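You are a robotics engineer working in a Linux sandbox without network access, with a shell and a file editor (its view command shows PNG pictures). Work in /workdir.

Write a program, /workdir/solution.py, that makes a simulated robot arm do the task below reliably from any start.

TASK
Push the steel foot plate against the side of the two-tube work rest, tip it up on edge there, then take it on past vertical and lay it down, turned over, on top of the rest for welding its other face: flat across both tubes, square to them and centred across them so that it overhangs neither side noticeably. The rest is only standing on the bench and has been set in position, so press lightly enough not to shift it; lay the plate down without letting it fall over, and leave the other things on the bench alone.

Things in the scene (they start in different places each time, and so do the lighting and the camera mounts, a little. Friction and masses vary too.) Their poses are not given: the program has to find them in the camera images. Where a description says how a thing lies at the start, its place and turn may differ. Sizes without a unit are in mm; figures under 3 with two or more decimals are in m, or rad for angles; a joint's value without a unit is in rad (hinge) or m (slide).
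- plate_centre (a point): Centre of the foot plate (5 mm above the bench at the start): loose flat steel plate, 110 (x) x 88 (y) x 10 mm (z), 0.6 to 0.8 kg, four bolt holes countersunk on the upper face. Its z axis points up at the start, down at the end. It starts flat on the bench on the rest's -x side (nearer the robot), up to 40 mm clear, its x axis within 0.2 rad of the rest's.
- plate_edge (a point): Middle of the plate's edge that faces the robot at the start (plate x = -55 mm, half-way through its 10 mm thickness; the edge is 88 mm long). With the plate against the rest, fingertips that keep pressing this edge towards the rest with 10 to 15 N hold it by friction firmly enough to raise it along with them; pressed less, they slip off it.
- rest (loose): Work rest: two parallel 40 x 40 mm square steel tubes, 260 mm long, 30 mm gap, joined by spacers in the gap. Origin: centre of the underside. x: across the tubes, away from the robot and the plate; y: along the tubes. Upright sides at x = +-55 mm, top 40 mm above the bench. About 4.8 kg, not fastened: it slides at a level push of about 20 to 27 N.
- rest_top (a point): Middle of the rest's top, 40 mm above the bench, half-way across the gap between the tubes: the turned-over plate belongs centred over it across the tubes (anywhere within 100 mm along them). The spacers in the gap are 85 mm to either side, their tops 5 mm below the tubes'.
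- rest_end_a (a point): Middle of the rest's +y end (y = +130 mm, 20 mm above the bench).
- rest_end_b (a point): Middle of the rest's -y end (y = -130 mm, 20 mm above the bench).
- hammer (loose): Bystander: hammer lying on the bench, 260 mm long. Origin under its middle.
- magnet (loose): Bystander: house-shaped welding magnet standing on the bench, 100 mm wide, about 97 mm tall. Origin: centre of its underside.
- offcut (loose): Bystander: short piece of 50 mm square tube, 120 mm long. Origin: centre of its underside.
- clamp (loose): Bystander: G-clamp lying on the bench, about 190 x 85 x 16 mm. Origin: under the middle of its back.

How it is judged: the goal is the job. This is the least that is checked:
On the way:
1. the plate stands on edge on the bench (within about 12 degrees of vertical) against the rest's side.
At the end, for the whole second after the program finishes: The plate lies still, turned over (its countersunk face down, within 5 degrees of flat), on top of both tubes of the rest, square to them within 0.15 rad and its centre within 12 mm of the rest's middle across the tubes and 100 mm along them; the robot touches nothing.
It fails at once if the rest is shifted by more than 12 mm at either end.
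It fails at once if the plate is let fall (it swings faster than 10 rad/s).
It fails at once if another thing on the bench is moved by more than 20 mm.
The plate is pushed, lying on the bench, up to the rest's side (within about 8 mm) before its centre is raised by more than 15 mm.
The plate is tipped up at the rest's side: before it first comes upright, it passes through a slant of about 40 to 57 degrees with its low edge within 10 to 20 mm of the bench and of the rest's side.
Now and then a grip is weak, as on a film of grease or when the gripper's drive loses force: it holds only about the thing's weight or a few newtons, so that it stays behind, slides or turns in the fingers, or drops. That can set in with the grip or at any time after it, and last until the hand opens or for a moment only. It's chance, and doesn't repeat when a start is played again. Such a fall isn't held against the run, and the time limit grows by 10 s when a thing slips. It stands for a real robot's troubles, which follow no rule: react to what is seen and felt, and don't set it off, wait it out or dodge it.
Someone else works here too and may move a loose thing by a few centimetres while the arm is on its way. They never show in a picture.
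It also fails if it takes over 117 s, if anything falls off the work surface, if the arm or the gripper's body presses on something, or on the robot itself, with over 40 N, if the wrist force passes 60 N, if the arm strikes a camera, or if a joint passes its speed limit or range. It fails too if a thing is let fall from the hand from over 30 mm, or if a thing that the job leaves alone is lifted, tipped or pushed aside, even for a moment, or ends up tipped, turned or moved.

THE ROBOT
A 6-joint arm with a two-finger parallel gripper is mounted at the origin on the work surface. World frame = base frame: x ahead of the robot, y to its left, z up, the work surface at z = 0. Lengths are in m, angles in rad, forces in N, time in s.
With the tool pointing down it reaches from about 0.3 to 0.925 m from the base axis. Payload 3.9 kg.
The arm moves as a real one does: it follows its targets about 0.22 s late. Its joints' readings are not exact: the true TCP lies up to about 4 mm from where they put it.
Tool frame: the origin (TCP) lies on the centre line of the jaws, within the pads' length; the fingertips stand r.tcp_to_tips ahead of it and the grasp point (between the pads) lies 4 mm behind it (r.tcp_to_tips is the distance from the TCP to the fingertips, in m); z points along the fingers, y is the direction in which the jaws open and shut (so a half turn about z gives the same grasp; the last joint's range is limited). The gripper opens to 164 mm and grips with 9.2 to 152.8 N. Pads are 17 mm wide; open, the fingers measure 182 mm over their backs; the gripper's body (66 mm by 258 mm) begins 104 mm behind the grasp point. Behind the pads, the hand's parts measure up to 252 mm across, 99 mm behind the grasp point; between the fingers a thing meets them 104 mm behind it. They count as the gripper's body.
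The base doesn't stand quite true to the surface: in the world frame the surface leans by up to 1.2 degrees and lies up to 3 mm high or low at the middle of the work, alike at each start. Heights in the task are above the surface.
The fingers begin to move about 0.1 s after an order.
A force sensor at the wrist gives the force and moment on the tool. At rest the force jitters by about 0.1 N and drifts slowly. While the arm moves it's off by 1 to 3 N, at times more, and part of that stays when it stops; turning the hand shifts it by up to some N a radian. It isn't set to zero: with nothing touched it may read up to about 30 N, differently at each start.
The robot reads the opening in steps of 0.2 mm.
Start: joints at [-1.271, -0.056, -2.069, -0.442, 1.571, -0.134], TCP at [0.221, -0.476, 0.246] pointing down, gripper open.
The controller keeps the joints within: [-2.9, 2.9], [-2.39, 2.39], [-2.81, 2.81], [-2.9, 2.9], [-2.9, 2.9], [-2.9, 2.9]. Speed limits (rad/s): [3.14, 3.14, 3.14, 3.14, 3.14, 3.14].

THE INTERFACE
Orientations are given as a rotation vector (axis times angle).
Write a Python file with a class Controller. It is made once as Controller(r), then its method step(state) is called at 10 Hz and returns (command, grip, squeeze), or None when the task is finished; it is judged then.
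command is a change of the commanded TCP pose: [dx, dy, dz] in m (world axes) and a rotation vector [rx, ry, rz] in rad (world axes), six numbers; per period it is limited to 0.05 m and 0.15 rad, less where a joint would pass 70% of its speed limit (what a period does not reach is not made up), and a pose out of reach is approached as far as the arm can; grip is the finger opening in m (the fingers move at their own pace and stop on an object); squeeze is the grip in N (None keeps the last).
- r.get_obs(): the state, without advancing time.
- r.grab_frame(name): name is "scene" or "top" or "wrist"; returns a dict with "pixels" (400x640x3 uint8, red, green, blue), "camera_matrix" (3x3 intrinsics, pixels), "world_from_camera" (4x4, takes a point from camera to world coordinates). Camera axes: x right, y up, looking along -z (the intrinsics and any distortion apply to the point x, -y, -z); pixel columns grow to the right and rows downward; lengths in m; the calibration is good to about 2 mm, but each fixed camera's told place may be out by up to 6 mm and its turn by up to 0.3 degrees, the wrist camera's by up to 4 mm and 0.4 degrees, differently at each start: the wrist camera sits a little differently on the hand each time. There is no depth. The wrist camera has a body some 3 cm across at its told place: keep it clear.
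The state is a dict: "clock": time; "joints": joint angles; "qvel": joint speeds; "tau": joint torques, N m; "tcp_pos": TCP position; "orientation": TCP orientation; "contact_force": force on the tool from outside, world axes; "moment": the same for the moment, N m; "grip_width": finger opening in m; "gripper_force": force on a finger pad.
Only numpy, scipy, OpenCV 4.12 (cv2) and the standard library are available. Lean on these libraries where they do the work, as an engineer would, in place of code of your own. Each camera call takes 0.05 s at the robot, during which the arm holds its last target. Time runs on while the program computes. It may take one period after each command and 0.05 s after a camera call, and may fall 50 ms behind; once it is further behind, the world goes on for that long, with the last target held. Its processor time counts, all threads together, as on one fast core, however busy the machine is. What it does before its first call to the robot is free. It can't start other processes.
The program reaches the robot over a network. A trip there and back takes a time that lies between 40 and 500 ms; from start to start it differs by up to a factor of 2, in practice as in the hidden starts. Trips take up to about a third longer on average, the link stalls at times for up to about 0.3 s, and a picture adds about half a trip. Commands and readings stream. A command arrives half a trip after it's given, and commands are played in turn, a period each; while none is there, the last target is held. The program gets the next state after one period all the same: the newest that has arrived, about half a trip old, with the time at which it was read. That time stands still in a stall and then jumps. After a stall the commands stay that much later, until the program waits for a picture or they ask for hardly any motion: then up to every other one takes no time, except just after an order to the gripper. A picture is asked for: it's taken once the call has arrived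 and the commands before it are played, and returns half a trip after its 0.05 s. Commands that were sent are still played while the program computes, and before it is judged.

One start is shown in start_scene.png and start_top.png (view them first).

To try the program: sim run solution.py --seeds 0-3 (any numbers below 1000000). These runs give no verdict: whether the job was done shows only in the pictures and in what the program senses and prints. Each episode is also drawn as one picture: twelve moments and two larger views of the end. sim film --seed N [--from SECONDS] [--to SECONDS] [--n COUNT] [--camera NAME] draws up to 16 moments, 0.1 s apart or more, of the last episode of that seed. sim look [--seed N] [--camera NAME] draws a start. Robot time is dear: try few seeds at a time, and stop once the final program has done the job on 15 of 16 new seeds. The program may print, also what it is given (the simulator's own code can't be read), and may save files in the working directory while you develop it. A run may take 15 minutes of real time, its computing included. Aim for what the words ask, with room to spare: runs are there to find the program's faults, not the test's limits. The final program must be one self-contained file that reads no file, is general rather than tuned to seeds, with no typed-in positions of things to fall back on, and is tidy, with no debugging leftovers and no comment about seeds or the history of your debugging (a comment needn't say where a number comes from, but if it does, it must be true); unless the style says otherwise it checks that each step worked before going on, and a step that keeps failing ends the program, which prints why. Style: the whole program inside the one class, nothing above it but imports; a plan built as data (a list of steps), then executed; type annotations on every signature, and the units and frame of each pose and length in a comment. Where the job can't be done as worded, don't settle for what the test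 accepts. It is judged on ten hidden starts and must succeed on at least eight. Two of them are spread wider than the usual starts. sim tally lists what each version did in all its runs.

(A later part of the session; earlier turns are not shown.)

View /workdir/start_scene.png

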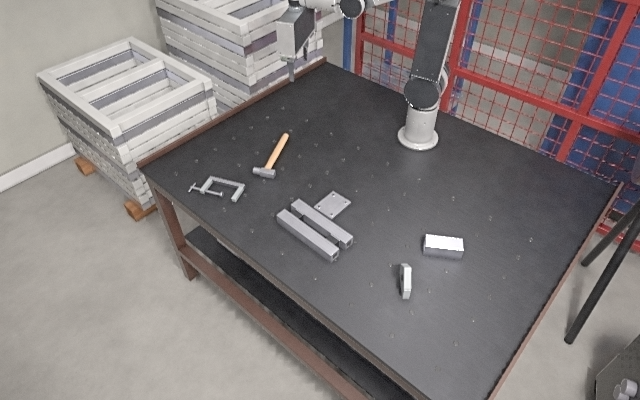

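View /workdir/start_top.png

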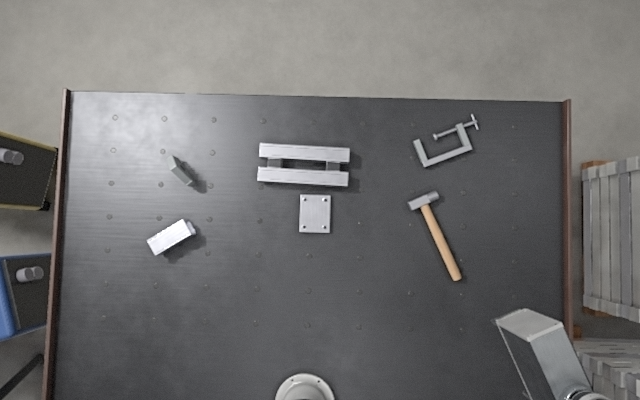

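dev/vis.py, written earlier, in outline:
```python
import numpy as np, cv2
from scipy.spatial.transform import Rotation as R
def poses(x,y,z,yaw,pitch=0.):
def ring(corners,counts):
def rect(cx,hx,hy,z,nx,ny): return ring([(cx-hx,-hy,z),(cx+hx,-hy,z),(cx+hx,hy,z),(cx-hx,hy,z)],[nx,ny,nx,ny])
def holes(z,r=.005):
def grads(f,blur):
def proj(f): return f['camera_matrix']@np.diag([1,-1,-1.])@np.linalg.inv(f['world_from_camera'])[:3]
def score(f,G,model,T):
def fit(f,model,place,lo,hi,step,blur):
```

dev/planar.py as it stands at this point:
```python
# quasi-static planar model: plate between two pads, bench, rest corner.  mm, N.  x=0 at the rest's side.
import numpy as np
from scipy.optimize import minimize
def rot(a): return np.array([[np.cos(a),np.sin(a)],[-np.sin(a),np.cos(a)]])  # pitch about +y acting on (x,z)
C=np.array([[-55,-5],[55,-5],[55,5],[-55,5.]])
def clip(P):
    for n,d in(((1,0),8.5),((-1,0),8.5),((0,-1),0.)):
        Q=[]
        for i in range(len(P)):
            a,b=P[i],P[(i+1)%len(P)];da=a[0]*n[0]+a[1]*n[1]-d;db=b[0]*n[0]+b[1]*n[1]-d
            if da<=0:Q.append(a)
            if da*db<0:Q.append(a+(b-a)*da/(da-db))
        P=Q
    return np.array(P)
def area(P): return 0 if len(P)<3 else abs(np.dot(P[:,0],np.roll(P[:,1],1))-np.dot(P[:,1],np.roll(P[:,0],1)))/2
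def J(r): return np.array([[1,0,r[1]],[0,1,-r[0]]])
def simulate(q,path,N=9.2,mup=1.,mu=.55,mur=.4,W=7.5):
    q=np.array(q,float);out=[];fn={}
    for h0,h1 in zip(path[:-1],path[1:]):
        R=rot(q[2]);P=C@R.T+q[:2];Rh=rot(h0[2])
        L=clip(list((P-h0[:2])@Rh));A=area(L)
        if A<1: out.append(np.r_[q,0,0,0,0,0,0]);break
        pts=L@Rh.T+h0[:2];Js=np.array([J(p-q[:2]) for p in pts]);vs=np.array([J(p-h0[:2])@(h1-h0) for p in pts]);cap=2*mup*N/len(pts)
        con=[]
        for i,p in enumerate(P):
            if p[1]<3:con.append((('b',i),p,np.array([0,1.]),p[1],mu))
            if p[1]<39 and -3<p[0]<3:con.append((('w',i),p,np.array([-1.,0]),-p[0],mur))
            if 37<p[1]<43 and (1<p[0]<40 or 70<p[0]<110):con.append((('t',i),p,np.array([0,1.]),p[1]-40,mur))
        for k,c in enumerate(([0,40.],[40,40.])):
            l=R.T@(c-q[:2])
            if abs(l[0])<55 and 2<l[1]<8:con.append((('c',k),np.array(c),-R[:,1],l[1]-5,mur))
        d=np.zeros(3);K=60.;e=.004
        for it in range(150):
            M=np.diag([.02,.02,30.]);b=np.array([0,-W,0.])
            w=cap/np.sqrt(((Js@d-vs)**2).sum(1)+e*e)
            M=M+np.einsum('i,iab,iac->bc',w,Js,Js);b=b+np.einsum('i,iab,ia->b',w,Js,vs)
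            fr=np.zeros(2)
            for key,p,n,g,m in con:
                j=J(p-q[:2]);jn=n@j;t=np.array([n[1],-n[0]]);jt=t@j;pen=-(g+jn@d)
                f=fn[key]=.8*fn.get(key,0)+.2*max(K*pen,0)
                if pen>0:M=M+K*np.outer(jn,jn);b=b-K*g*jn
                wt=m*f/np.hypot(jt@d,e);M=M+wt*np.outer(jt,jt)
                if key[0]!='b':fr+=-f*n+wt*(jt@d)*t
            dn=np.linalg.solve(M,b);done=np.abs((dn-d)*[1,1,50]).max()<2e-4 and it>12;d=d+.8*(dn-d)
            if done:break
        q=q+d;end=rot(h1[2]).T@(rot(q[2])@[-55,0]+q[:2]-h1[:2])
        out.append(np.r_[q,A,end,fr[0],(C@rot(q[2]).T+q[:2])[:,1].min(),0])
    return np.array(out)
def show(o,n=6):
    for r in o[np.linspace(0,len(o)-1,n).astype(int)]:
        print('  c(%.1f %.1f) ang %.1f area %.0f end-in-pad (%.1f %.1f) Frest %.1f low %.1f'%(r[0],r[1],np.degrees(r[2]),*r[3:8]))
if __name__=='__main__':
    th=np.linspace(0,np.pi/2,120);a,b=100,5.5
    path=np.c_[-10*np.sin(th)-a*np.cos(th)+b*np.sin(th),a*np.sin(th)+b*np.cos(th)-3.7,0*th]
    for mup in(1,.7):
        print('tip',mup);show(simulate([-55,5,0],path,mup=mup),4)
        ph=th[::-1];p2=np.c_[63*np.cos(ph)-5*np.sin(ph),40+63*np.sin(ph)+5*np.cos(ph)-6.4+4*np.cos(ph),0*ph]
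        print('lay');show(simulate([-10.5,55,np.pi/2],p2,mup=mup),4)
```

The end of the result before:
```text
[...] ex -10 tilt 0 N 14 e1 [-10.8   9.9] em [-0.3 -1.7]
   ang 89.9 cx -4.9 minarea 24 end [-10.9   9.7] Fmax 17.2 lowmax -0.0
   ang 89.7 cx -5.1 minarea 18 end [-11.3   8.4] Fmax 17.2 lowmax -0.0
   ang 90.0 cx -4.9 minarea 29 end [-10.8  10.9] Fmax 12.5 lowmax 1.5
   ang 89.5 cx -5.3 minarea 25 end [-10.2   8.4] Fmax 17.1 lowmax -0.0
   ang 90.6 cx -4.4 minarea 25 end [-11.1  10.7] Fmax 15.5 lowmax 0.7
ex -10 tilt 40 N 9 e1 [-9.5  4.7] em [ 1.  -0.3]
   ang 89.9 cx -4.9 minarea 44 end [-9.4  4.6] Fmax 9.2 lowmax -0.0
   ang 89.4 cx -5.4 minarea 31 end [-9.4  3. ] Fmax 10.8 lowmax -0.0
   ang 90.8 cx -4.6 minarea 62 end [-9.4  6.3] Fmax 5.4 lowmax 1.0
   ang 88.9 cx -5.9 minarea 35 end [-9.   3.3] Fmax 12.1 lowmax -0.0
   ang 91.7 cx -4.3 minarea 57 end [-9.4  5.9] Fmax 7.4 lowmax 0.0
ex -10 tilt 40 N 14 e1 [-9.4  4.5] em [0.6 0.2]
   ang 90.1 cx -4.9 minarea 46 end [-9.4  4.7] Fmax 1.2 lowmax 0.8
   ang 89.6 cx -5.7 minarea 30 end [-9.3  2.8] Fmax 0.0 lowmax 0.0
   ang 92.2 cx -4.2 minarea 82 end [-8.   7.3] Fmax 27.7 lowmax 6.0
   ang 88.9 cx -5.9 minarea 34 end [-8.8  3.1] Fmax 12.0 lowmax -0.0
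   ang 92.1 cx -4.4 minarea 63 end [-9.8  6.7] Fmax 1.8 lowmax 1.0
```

```bash
cd /workdir && cat > dev/val.py <<'E'
import pickle,sys;sys.path.insert(0,'dev')
from vis import *
import planar as pl
log,fr=[],[];fh=open('dev/keep1.pkl','rb')
while 1:
    try:k,v=pickle.load(fh)
    except Exception:break
    (log if k=='s' else fr).append(v)
F=log[-1]['F']
def hand(p):
    t=(F[:3,:3].T@(p-F[:3,3])-[0,0,.008])*1e3; return [t[0]+52.7,t[2]+2.5,0]
for tag,q in(('tip',[-55,5,0]),('lay',[-8.5,55,np.radians(87.3)])):
    P=np.array([hand(l['tcp_pos']) for l in log if l['tag']==tag])
    for mup in(1,.7):
        print(tag,mup);pl.show(pl.simulate(q,P,mup=mup),7)
END=ring([(-.055,-.044,-.005),(-.055,-.044,.005),(-.055,.044,.005),(-.055,.044,-.005)],[3,8,3,8])
ims=[]
for n,f,s,t in fr:
    if n=='wrist' and 50<s['clock']<61:
        h=hand(s['tcp_pos']);im=cv2.resize(f['pixels'][215:295,220:420,::-1],None,fx=5,fy=5,interpolation=cv2.INTER_CUBIC)
        for x in(-8.5,0,8.5):
            for z in(0,10):
                a=proj(f)@np.r_[s['tcp_pos']+F[:3,:3]@[(x-2)/1e3,.047,(z+1)/1e3-.008],1];cv2.circle(im,(int((a[0]/a[2]-219.5)*5),int((a[1]/a[2]-214.5)*5)),3,(0,255*(z>0),255),-1)
        ims.append(im);print(h)
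cv2.imwrite('dev/a.png',np.vstack([np.hstack(ims[:2]),np.hstack(ims[2:4]),np.hstack([ims[4],ims[4]*0])]))
E
python3 dev/val.py
```

View /workdir/dev/a.png

```text
tip 1
  c(-55.0 5.0) ang 0.0 area 140 end-in-pad (-10.0 3.2) Frest 0.8 low -0.0
  c(-54.8 16.1) ang 11.7 area 118 end-in-pad (-10.3 3.8) Frest 3.5 low -0.0
  c(-50.9 30.2) ang 28.0 area 80 end-in-pad (-10.8 4.7) Frest 0.7 low -0.0
  c(-44.7 39.5) ang 40.6 area 52 end-in-pad (-11.6 5.4) Frest 16.4 low -0.1
  c(-35.1 48.0) ang 55.5 area 34 end-in-pad (-12.6 7.1) Frest 12.7 low -0.2
  c(-23.1 53.3) ang 70.3 area 27 end-in-pad (-13.0 9.7) Frest 14.7 low -0.2
  c(-10.2 55.0) ang 84.4 area 20 end-in-pad (-12.5 11.9) Frest 8.1 low -0.2
tip 0.7
  c(-55.0 5.0) ang 0.0 area 140 end-in-pad (-10.0 3.2) Frest 0.7 low -0.0
  c(-54.8 16.0) ang 11.6 area 115 end-in-pad (-10.3 3.6) Frest 2.5 low -0.0
  c(-51.0 30.0) ang 27.8 area 73 end-in-pad (-10.9 4.3) Frest 2.4 low -0.0
  c(-44.9 39.4) ang 40.4 area 48 end-in-pad (-11.9 5.2) Frest 11.8 low -0.1
  c(-35.2 48.0) ang 55.4 area 33 end-in-pad (-12.7 7.1) Frest 9.0 low -0.2
  c(-23.1 53.3) ang 70.3 area 26 end-in-pad (-13.1 9.7) Frest 11.6 low -0.1
  c(-10.3 55.0) ang 84.4 area 18 end-in-pad (-12.6 12.0) Frest 6.5 low -0.2
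lay 1
  c(-8.5 55.0) ang 87.3 area 101 end-in-pad (-6.3 13.4) Frest 0.0 low -0.2
  c(-3.3 55.2) ang 96.2 area 95 end-in-pad (-5.8 13.4) Frest 3.3 low 0.0
  c(0.8 54.6) ang 113.0 area 77 end-in-pad (-4.9 12.5) Frest 3.5 low 2.0
  c(3.3 52.7) ang 126.6 area 69 end-in-pad (-4.4 11.8) Frest 3.3 low 5.6
  c(3.9 49.4) ang 141.5 area 40 end-in-pad (-5.3 10.7) Frest 2.0 low 11.2
  c(3.1 46.6) ang 157.0 area 25 end-in-pad (-6.4 10.0) Frest 0.4 low 20.5
  c(2.9 45.3) ang 172.1 area 23 end-in-pad (-6.2 9.8) Frest -2.2 low 32.8
lay 0.7
  c(-8.5 55.0) ang 87.3 area 101 end-in-pad (-6.3 13.4) Frest 0.0 low -0.2
  c(-3.3 55.2) ang 96.1 area 95 end-in-pad (-5.9 13.4) Frest 3.5 low -0.0
  c(0.6 54.2) ang 113.0 area 72 end-in-pad (-5.2 12.1) Frest 2.9 low 1.6
  c(3.0 52.2) ang 126.7 area 63 end-in-pad (-4.7 11.2) Frest 3.0 low 5.2
  c(3.7 49.2) ang 141.9 area 41 end-in-pad (-5.3 10.2) Frest 1.8 low 11.3
  c(2.8 46.4) ang 157.4 area 23 end-in-pad (-6.5 9.4) Frest 0.4 low 20.7
  c(2.8 45.3) ang 172.7 area 22 end-in-pad (-6.3 9.3) Frest -2.2 low 33.3
[np.float64(-4.8240004056791435), np.float64(96.58293948145094), 0]
[np.float64(27.339323974765577), np.float64(92.70511870261494), 0]
[np.float64(52.302118659057314), np.float64(73.0109487731219), 0]
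[np.float64(63.25817810027309), np.float64(42.6470785505428), 0]
[np.float64(62.614956261876394), np.float64(42.06722045909129), 0]
```

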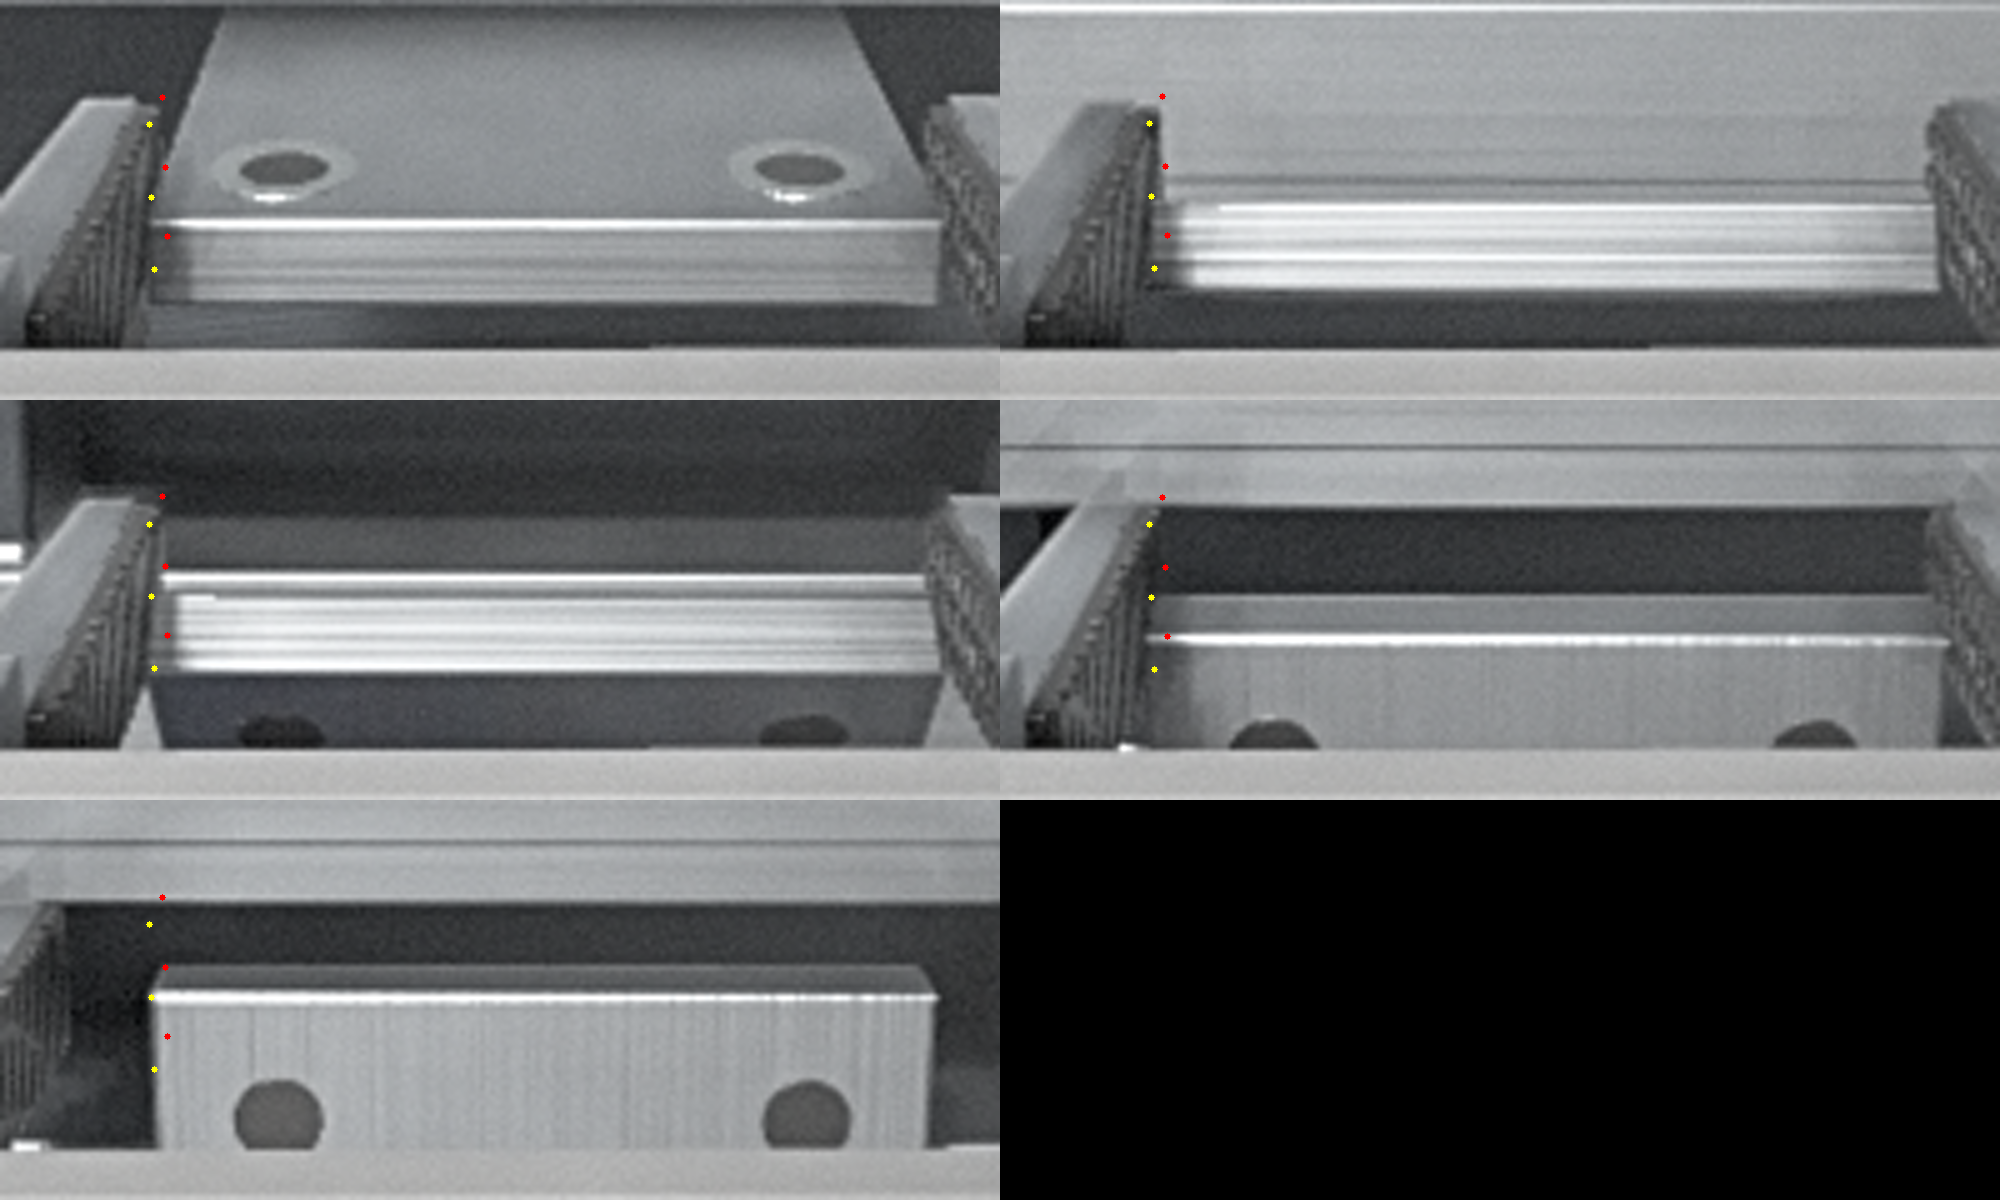

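```bash
cd /workdir && python3 - <<'E'
s=open('dev/planar.py').read()
s=s.replace("def J(r)","""def depth(P,a):
    m=min(8.5-P[:,0].min(),P[:,0].max()+8.5,P[:,1].max())
    B=np.array([[-8.5,0],[8.5,0],[8.5,40],[-8.5,40]])
    for n in rot(a).T:
        p,b=P@n,B@n;m=min(m,p.max()-b.min(),b.max()-p.min())
    return m
def J(r)""").replace("[:,1].min(),0])","[:,1].min(),depth((P-h0[:2])@Rh,q[2]-h0[2])])")
s=s.replace("low %.1f'%(r[0],r[1],np.degrees(r[2]),*r[3:8])","low %.1f depth %.1f'%(r[0],r[1],np.degrees(r[2]),*r[3:9])")
open('dev/planar.py','w').write(s)
E
cat > dev/opt2.py <<'E'
import sys;sys.path.insert(0,'dev')
from planar import *
from multiprocessing import Pool
def path(p,dx=0,dz=0,n=50):
    ex,mx,mz,x1,z1=p;o=[]
    for u in np.linspace(0,1,n):
        th=u*np.pi/2
        end=np.array([-10*np.sin(th),0])+rot(th)@[-110,5]
        e=np.interp(u,[0,.5,1],[ex,mx,x1]),np.interp(u,[0,.5,1],[3.3,mz,z1])
        o.append(np.r_[end-e+[dx,dz],0])
    return np.array(o)
CASES=(({},(0,0)),(dict(mup=.7,W=8,mu=.7),(0,1.)),(dict(mup=1.3,W=6,mu=.3),(0,-1.)),(dict(mup=.7,W=8,mu=.3),(-1.,1.)),(dict(mu=.7,mup=1.2),(1.,-1)))
def run(p):
    r=[]
    for kw,d in CASES:
        o=simulate([-55,5,0],path(p,*d),**kw)
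        r.append((np.degrees(o[-1,2]),o[-1,0],o[:,8].min(),np.convolve(o[:,6],np.ones(4)/4).max(),o[:,7].max(),*o[-1,4:6]))
    return np.array(r)
def cost(p):
    r=run(p);return -r[:,2].min()+.45*max(r[:,3].max(),9)+max(0,89.7-r[:,0].min())+max(0,r[:,0].max()-92)+max(0,-7-r[:,1].min())+r[:,4].max()
if __name__=='__main__':
    np.set_printoptions(precision=1,suppress=True);rng=np.random.default_rng(0);m=np.array([-5,-3,4,-3,7.]);sd=np.ones(5)*1.8
    with Pool(4) as P:
        for g in range(7):
            X=m+sd*rng.standard_normal((48,5));c=np.array(P.map(cost,X));E=X[np.argsort(c)[:8]];m=E.mean(0);sd=.5*sd+.6*E.std(0);print(m,sd,c.min())
    print(run(m))
E
cat > dev/opt3.py <<'E'
import sys;sys.path.insert(0,'dev')
from planar import *
np.set_printoptions(precision=1,suppress=True)
def line(W):
    W=np.array(W,float);d=np.r_[0,np.cumsum(np.linalg.norm(np.diff(W,axis=0),axis=1))];t=np.r_[np.arange(0,d[-1],1.5),d[-1]]
    return np.c_[np.interp(t,d,W[:,0]),np.interp(t,d,W[:,1]),0*t]
for d,N,dr in((22,9.2,0),(28,9.2,0),(28,9.2,-6),(34,9.2,0),(28,14,0)):
    b=d/2;L=70-b
    ph=np.radians(np.linspace(90,25,10));rr=L+dr*np.linspace(0,1,10)
    W=np.c_[rr*np.cos(ph)-5*np.sin(ph),40+rr*np.sin(ph)+5*np.cos(ph)-b]
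    W=np.vstack([W,[123,max(W[-1,1],50)],[123,28]])
    print('depth',d,N,dr)
    for kw,dx in(({},0),(dict(mup=.7,W=8,mur=.6),1.5),(dict(mup=1.3,W=6,mur=.6),-1.5)):
        P=line(W);o=simulate([-5-dx,55,np.pi/2],P,N=N,**kw);k=np.argmax(o[:,2]>np.pi-.004)
        print('   mindepth %.1f Fmax %.1f lands at hand z %.1f end-in-pad %s centre %s'%(o[:,8].min(),np.convolve(o[:,6],np.ones(4)/4).max(),P[k+1,1],o[k,4:6],o[k,:2]))
E
export OMP_NUM_THREADS=1; time python3 dev/opt2.py; python3 dev/opt3.py
```

```text
[-4.5 -4.2  4.7 -4.1  6.3] [1.7 1.6 1.5 1.7 1.6] 0.20969647808641678
[-4.2 -4.9  4.4 -5.2  7.1] [1.2 1.3 1.3 1.3 1.1] -0.2770201830426986
[-4.1 -4.5  5.  -4.8  7.3] [1.2 1.2 1.1 1.2 0.9] -0.29098168541190983
[-4.1 -4.6  4.8 -5.   7.1] [1.  1.1 1.  0.9 0.8] -0.09563304121193461
[-4.  -5.1  4.9 -5.   7.3] [0.8 0.9 0.9 0.7 0.7] -0.13897870965533965
[-4.2 -4.8  5.  -5.3  7.3] [0.9 0.9 0.9 0.8 0.6] -0.42197892953050253
[-4.4 -4.6  5.1 -5.4  7.2] [0.8 0.8 0.6 0.6 0.6] -0.280518053384335
[[90.3 -4.7  7.2 10.6 -0.  -4.8  7.2]
 [89.5 -5.3  6.2 11.4 -0.  -6.2  6.2]
 [91.5 -4.5  8.1  8.5  0.  -3.4  8.2]
 [89.6 -5.3  6.2  7.9 -0.  -5.1  6.2]
 [90.5 -4.6  8.2 13.1 -0.  -5.5  8.2]]
depth 22 9.2 0
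   mindepth 13.5 Fmax 7.2 lands at hand z 35.2 end-in-pad [ 6.1 10.1] centre [74.1 45.1]
   mindepth 0.0 Fmax 6.7 lands at hand z 88.0 end-in-pad [-1.4 21.9] centre [-5.7 55. ]
   mindepth 12.0 Fmax 7.1 lands at hand z 29.2 end-in-pad [ 6.4 15. ] centre [74.4 44.6]
depth 28 9.2 0
   mindepth 0.0 Fmax 7.7 lands at hand z 82.0 end-in-pad [ 0. 28.] centre [-4.6 55. ]
   mindepth 0.0 Fmax 7.4 lands at hand z 82.0 end-in-pad [-1.5 27.9] centre [-5.7 55. ]
   mindepth 0.0 Fmax 7.3 lands at hand z 82.0 end-in-pad [ 1.6 28.1] centre [-4.2 55.1]
depth 28 9.2 -6
   mindepth 0.0 Fmax 11.3 lands at hand z 81.9 end-in-pad [ 0.  28.1] centre [-4.5 55. ]
   mindepth 0.0 Fmax 10.9 lands at hand z 81.9 end-in-pad [-1.4 28. ] centre [-5.7 54.9]
   mindepth 0.0 Fmax 9.2 lands at hand z 81.9 end-in-pad [ 1.5 28.2] centre [-4.2 55.1]
depth 34 9.2 0
   mindepth 0.0 Fmax 8.4 lands at hand z 76.0 end-in-pad [ 0. 34.] centre [-4.6 55. ]
   mindepth 0.0 Fmax 8.1 lands at hand z 76.0 end-in-pad [-1.5 33.9] centre [-5.7 55. ]
   mindepth 0.0 Fmax 7.9 lands at hand z 76.0 end-in-pad [ 1.5 34. ] centre [-4.2 55.1]
depth 28 14 0
   mindepth 0.0 Fmax 9.3 lands at hand z 82.0 end-in-pad [ 0. 28.] centre [-4.5 55. ]
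   mindepth 0.0 Fmax 7.8 lands at hand z 82.0 end-in-pad [-1.5 28. ] centre [-5. 55.]
   mindepth 12.0 Fmax 9.7 lands at hand z 82.0 end-in-pad [ 1.6 28.1] centre [-4.2 55.1]

real	0m45.807s
user	2m41.835s
sys	0m0.165s
```

```bash
cd /workdir && cat > dev/opt4.py <<'E'
import sys;sys.path.insert(0,'dev')
from planar import *
np.set_printoptions(precision=1,suppress=True)
def line(W):
    W=np.array(W,float);d=np.r_[0,np.cumsum(np.linalg.norm(np.diff(W,axis=0),axis=1))];t=np.r_[np.arange(0,d[-1],1.5),d[-1]]
    return np.c_[np.interp(t,d,W[:,0]),np.interp(t,d,W[:,1]),0*t]
d=28;b=d/2;L=70-b
ph=np.radians(np.linspace(90,25,10));rr=L
W=np.c_[rr*np.cos(ph)-5*np.sin(ph),40+rr*np.sin(ph)+5*np.cos(ph)-b]
W=np.vstack([W,[123,max(W[-1,1],50)],[123,28]])
show(simulate([-5,55,np.pi/2],line(W)),22)
E
python3 dev/opt4.py
```

```text
  c(-4.6 55.0) ang 91.1 area 280 end-in-pad (0.0 28.0) Frest 8.3 low -0.1 depth 13.5
  c(-3.6 55.2) ang 94.9 area 280 end-in-pad (0.1 27.8) Frest 6.6 low -0.0 depth 13.6
  c(-2.3 55.0) ang 100.1 area 278 end-in-pad (0.4 27.5) Frest 6.0 low -0.0 depth 13.7
  c(-1.0 54.4) ang 106.1 area 265 end-in-pad (1.4 26.6) Frest 4.9 low 0.1 depth 14.5
  c(0.0 53.9) ang 110.7 area 255 end-in-pad (2.3 25.9) Frest 4.9 low 0.7 depth 15.2
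  c(1.2 53.2) ang 116.9 area 241 end-in-pad (3.3 24.8) Frest 4.9 low 1.9 depth 16.1
  c(2.3 52.4) ang 123.2 area 228 end-in-pad (4.2 23.8) Frest 4.7 low 3.6 depth 16.8
  c(3.2 51.7) ang 129.0 area 214 end-in-pad (4.7 23.1) Frest 4.3 low 5.8 depth 17.1
  c(3.9 51.3) ang 133.1 area 200 end-in-pad (4.8 22.9) Frest 3.6 low 7.7 depth 17.0
  c(4.6 50.5) ang 138.7 area 182 end-in-pad (4.9 22.4) Frest 3.1 low 10.5 depth 16.8
  c(5.2 49.7) ang 144.4 area 169 end-in-pad (5.0 21.9) Frest 2.4 low 13.6 depth 16.5
  c(5.5 49.0) ang 148.6 area 161 end-in-pad (5.0 21.6) Frest 1.8 low 16.1 depth 16.2
  c(8.6 50.0) ang 152.6 area 153 end-in-pad (5.0 21.1) Frest 6.3 low 20.2 depth 15.9
  c(13.5 51.7) ang 155.0 area 149 end-in-pad (4.9 20.8) Frest 5.6 low 23.9 depth 15.6
  c(18.6 53.2) ang 157.1 area 146 end-in-pad (4.9 20.4) Frest 5.0 low 27.2 depth 15.4
  c(22.6 54.2) ang 158.5 area 144 end-in-pad (4.9 20.2) Frest 4.6 low 29.4 depth 15.3
  c(28.1 55.4) ang 160.1 area 143 end-in-pad (4.9 19.9) Frest 4.2 low 32.0 depth 15.1
  c(33.6 56.4) ang 161.6 area 141 end-in-pad (4.9 19.6) Frest 3.8 low 34.2 depth 15.0
  c(37.8 57.1) ang 162.5 area 140 end-in-pad (4.9 19.4) Frest 3.6 low 35.8 depth 14.9
  c(43.5 57.9) ang 163.6 area 139 end-in-pad (4.8 19.2) Frest 3.3 low 37.6 depth 14.8
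  c(49.2 58.6) ang 164.6 area 138 end-in-pad (4.8 19.0) Frest 3.0 low 39.2 depth 14.7
  c(83.8 -71.5) ang 20.3 area 0 end-in-pad (0.0 0.0) Frest 0.0 low 0.0 depth 0.0
```

```bash
cd /workdir && sed -i 's/if 37<p\[1\]<43 and (1<p\[0\]<40/if 39<p[1]<43 and (-.7<p[0]<40/; s/if abs(l\[0\])<55 and/if abs(l[0])<55.5 and/' dev/planar.py && python3 dev/opt3.py
```

```text
depth 22 9.2 0
   mindepth 13.5 Fmax 7.2 lands at hand z 35.2 end-in-pad [ 6.1 10.1] centre [74.1 45.1]
   mindepth 12.0 Fmax 6.7 lands at hand z 36.7 end-in-pad [6.3 7.1] centre [74.3 44.5]
   mindepth 12.0 Fmax 7.1 lands at hand z 29.2 end-in-pad [ 6.4 15. ] centre [74.4 44.6]
depth 28 9.2 0
   mindepth 13.5 Fmax 7.7 lands at hand z 28.8 end-in-pad [ 5.3 16.4] centre [73.3 45.1]
   mindepth 12.0 Fmax 7.4 lands at hand z 28.8 end-in-pad [ 3.9 15.5] centre [71.9 44.7]
   mindepth 12.0 Fmax 7.3 lands at hand z 82.0 end-in-pad [ 1.6 28.1] centre [-4.2 55.1]
depth 28 9.2 -6
   mindepth 11.7 Fmax 11.3 lands at hand z 81.9 end-in-pad [ 0.  28.1] centre [-4.5 55. ]
   mindepth 7.5 Fmax 10.9 lands at hand z 81.9 end-in-pad [-1.4 28. ] centre [-5.7 54.9]
   mindepth 12.0 Fmax 9.2 lands at hand z 81.9 end-in-pad [ 1.5 28.2] centre [-4.2 55.1]
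depth 34 9.2 0
   mindepth 11.7 Fmax 8.4 lands at hand z 76.0 end-in-pad [ 0. 34.] centre [-4.6 55. ]
   mindepth 10.3 Fmax 8.1 lands at hand z 76.0 end-in-pad [-1.5 33.9] centre [-5.7 55. ]
   mindepth 12.0 Fmax 7.9 lands at hand z 76.0 end-in-pad [ 1.5 34. ] centre [-4.2 55.1]
depth 28 14 0
   mindepth 13.5 Fmax 9.3 lands at hand z 82.0 end-in-pad [ 0. 28.] centre [-4.5 55. ]
   mindepth 12.0 Fmax 7.8 lands at hand z 82.0 end-in-pad [-1.5 28. ] centre [-5. 55.]
   mindepth 12.0 Fmax 9.7 lands at hand z 82.0 end-in-pad [ 1.6 28.1] centre [-4.2 55.1]
```

```bash
cd /workdir && cat > dev/v6.py <<'E'
import pickle,sys;sys.path.insert(0,'dev')
from vis import *
from scipy.optimize import minimize
np.set_printoptions(precision=2,suppress=True)
log,fr=[],[];fh=open('dev/keep1.pkl','rb')
while 1:
    try:k,v=pickle.load(fh)
    except Exception:break
    (log if k=='s' else fr).append(v)
F=log[-1]['F']
RE=np.vstack([rect(c,.02,.13,.04,8,24) for c in(-.035,.035)])
def P6(q):
    T=np.eye(4);T[:3,:3]=R.from_rotvec(q[3:]/100).as_matrix();T[:3,3]=q[:3]/1e3;return T
for n,f,s,t in fr:
    c=s['clock']
    if n!='wrist' or not(c<34 or 41<c<51 or c>62):continue
    G=grads(f,1.)
    if c<4 or c>41:
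        r=minimize(lambda q:-score(f,G,RE,(F@P6(q))[None])[0],[0,0,-1.4,0,0,0],method='Powell');print('%.1f rest'%c,r.x[:3],np.degrees(r.x[3:]/100),round(r.fun,2))
    if c<34:
        p,sc=fit(f,PL,lambda x,y,a:F@poses(x,y,.0035,a),(-.15,-.012,-.05),(-.1,0,.02),(.003,.003,.02),1.5);B=F@poses(p[0],p[1],.0035,p[2])
        r=minimize(lambda q:-score(f,G,np.vstack([rect(0,.055,.044,.005,20,20),holes(.005)]),(B@P6(q))[None])[0],np.zeros(6),method='Powell');print('%.1f plate'%c,r.x[:3],np.degrees(r.x[3:]/100),round(r.fun,2))
E
python3 dev/v6.py; for s in 4 5 6 7 8 9 10 11 12 13 14 15; do sim look --seed $s --camera top; done >/dev/null; python3 - <<'E'
import cv2,numpy as np
ims=[cv2.imread(f'/workdir/pics/look_{i}.png')[70:400,60:580] for i in range(6,18)]
cv2.imwrite('/workdir/dev/a.png',np.vstack([np.hstack(ims[i:i+3]) for i in range(0,12,3)]))
E
```

View /workdir/dev/a.png

```text
3.7 rest [ 0.01 -0.06 -1.03] [ 0.45 -0.   -0.06] -0.69
3.7 plate [ 0.15 -0.11 -0.01] [-0.    0.03 -0.1 ] -0.61
14.8 plate [-0.03  0.02 -0.26] [-0.02 -0.27  0.  ] -0.6
17.2 plate [ 0.09 -0.11 -0.33] [ 0.   -0.72  0.  ] -0.74
28.6 plate [-0.02 -0.06 -0.26] [ 0.71 -0.68 -0.01] -0.67
33.1 plate [ 0.15  0.04 -0.  ] [ 0.02 -0.99  0.  ] -0.64
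41.8 rest [ 0.24  0.56 -1.25] [-0.15  0.   -0.06] -0.69
43.3 rest [ 0.17  0.55 -1.14] [0. 0. 0.] -0.69
44.9 rest [ 0.03  0.11 -1.27] [ 0.29 -0.   -0.01] -0.68
46.6 rest [-0.2   0.15 -1.7 ] [ 0. -0. -0.] -0.54
50.6 rest [ 0.24  0.51 -1.34] [-0.02  0.    0.07] -0.68
62.7 rest [ 0.06  0.1  -1.24] [ 0.28  0.01 -0.05] -0.59
```

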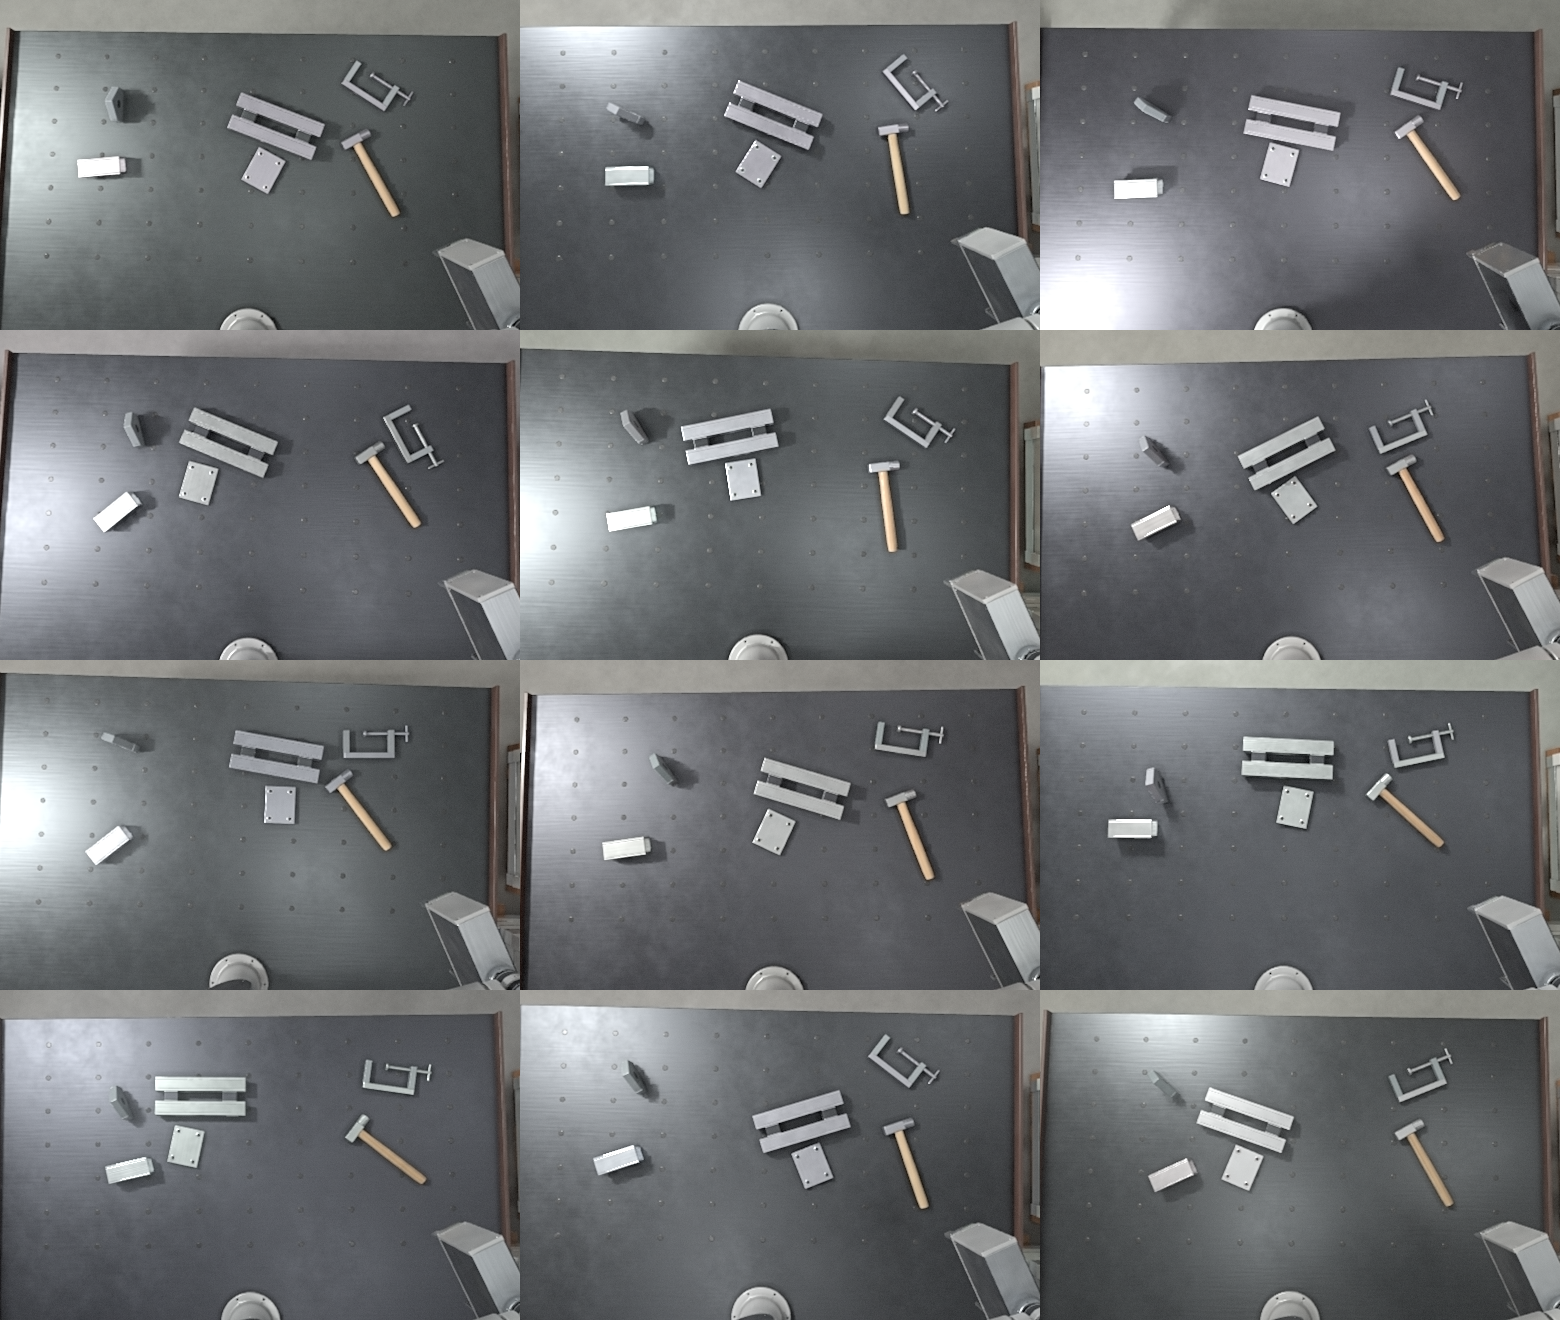

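```bash
cd /workdir && for s in 4 5 6 7 8 9 10 11 12 13 14 15; do sim look --seed $s --camera wrist; done >/dev/null; python3 - <<'E'
import cv2,numpy as np
ims=[cv2.imread(f'/workdir/pics/look_{i}.png') for i in range(18,30)]
cv2.imwrite('/workdir/dev/a.png',np.vstack([np.hstack(ims[i:i+3]) for i in range(0,12,3)]))
E
```

View /workdir/dev/a.png

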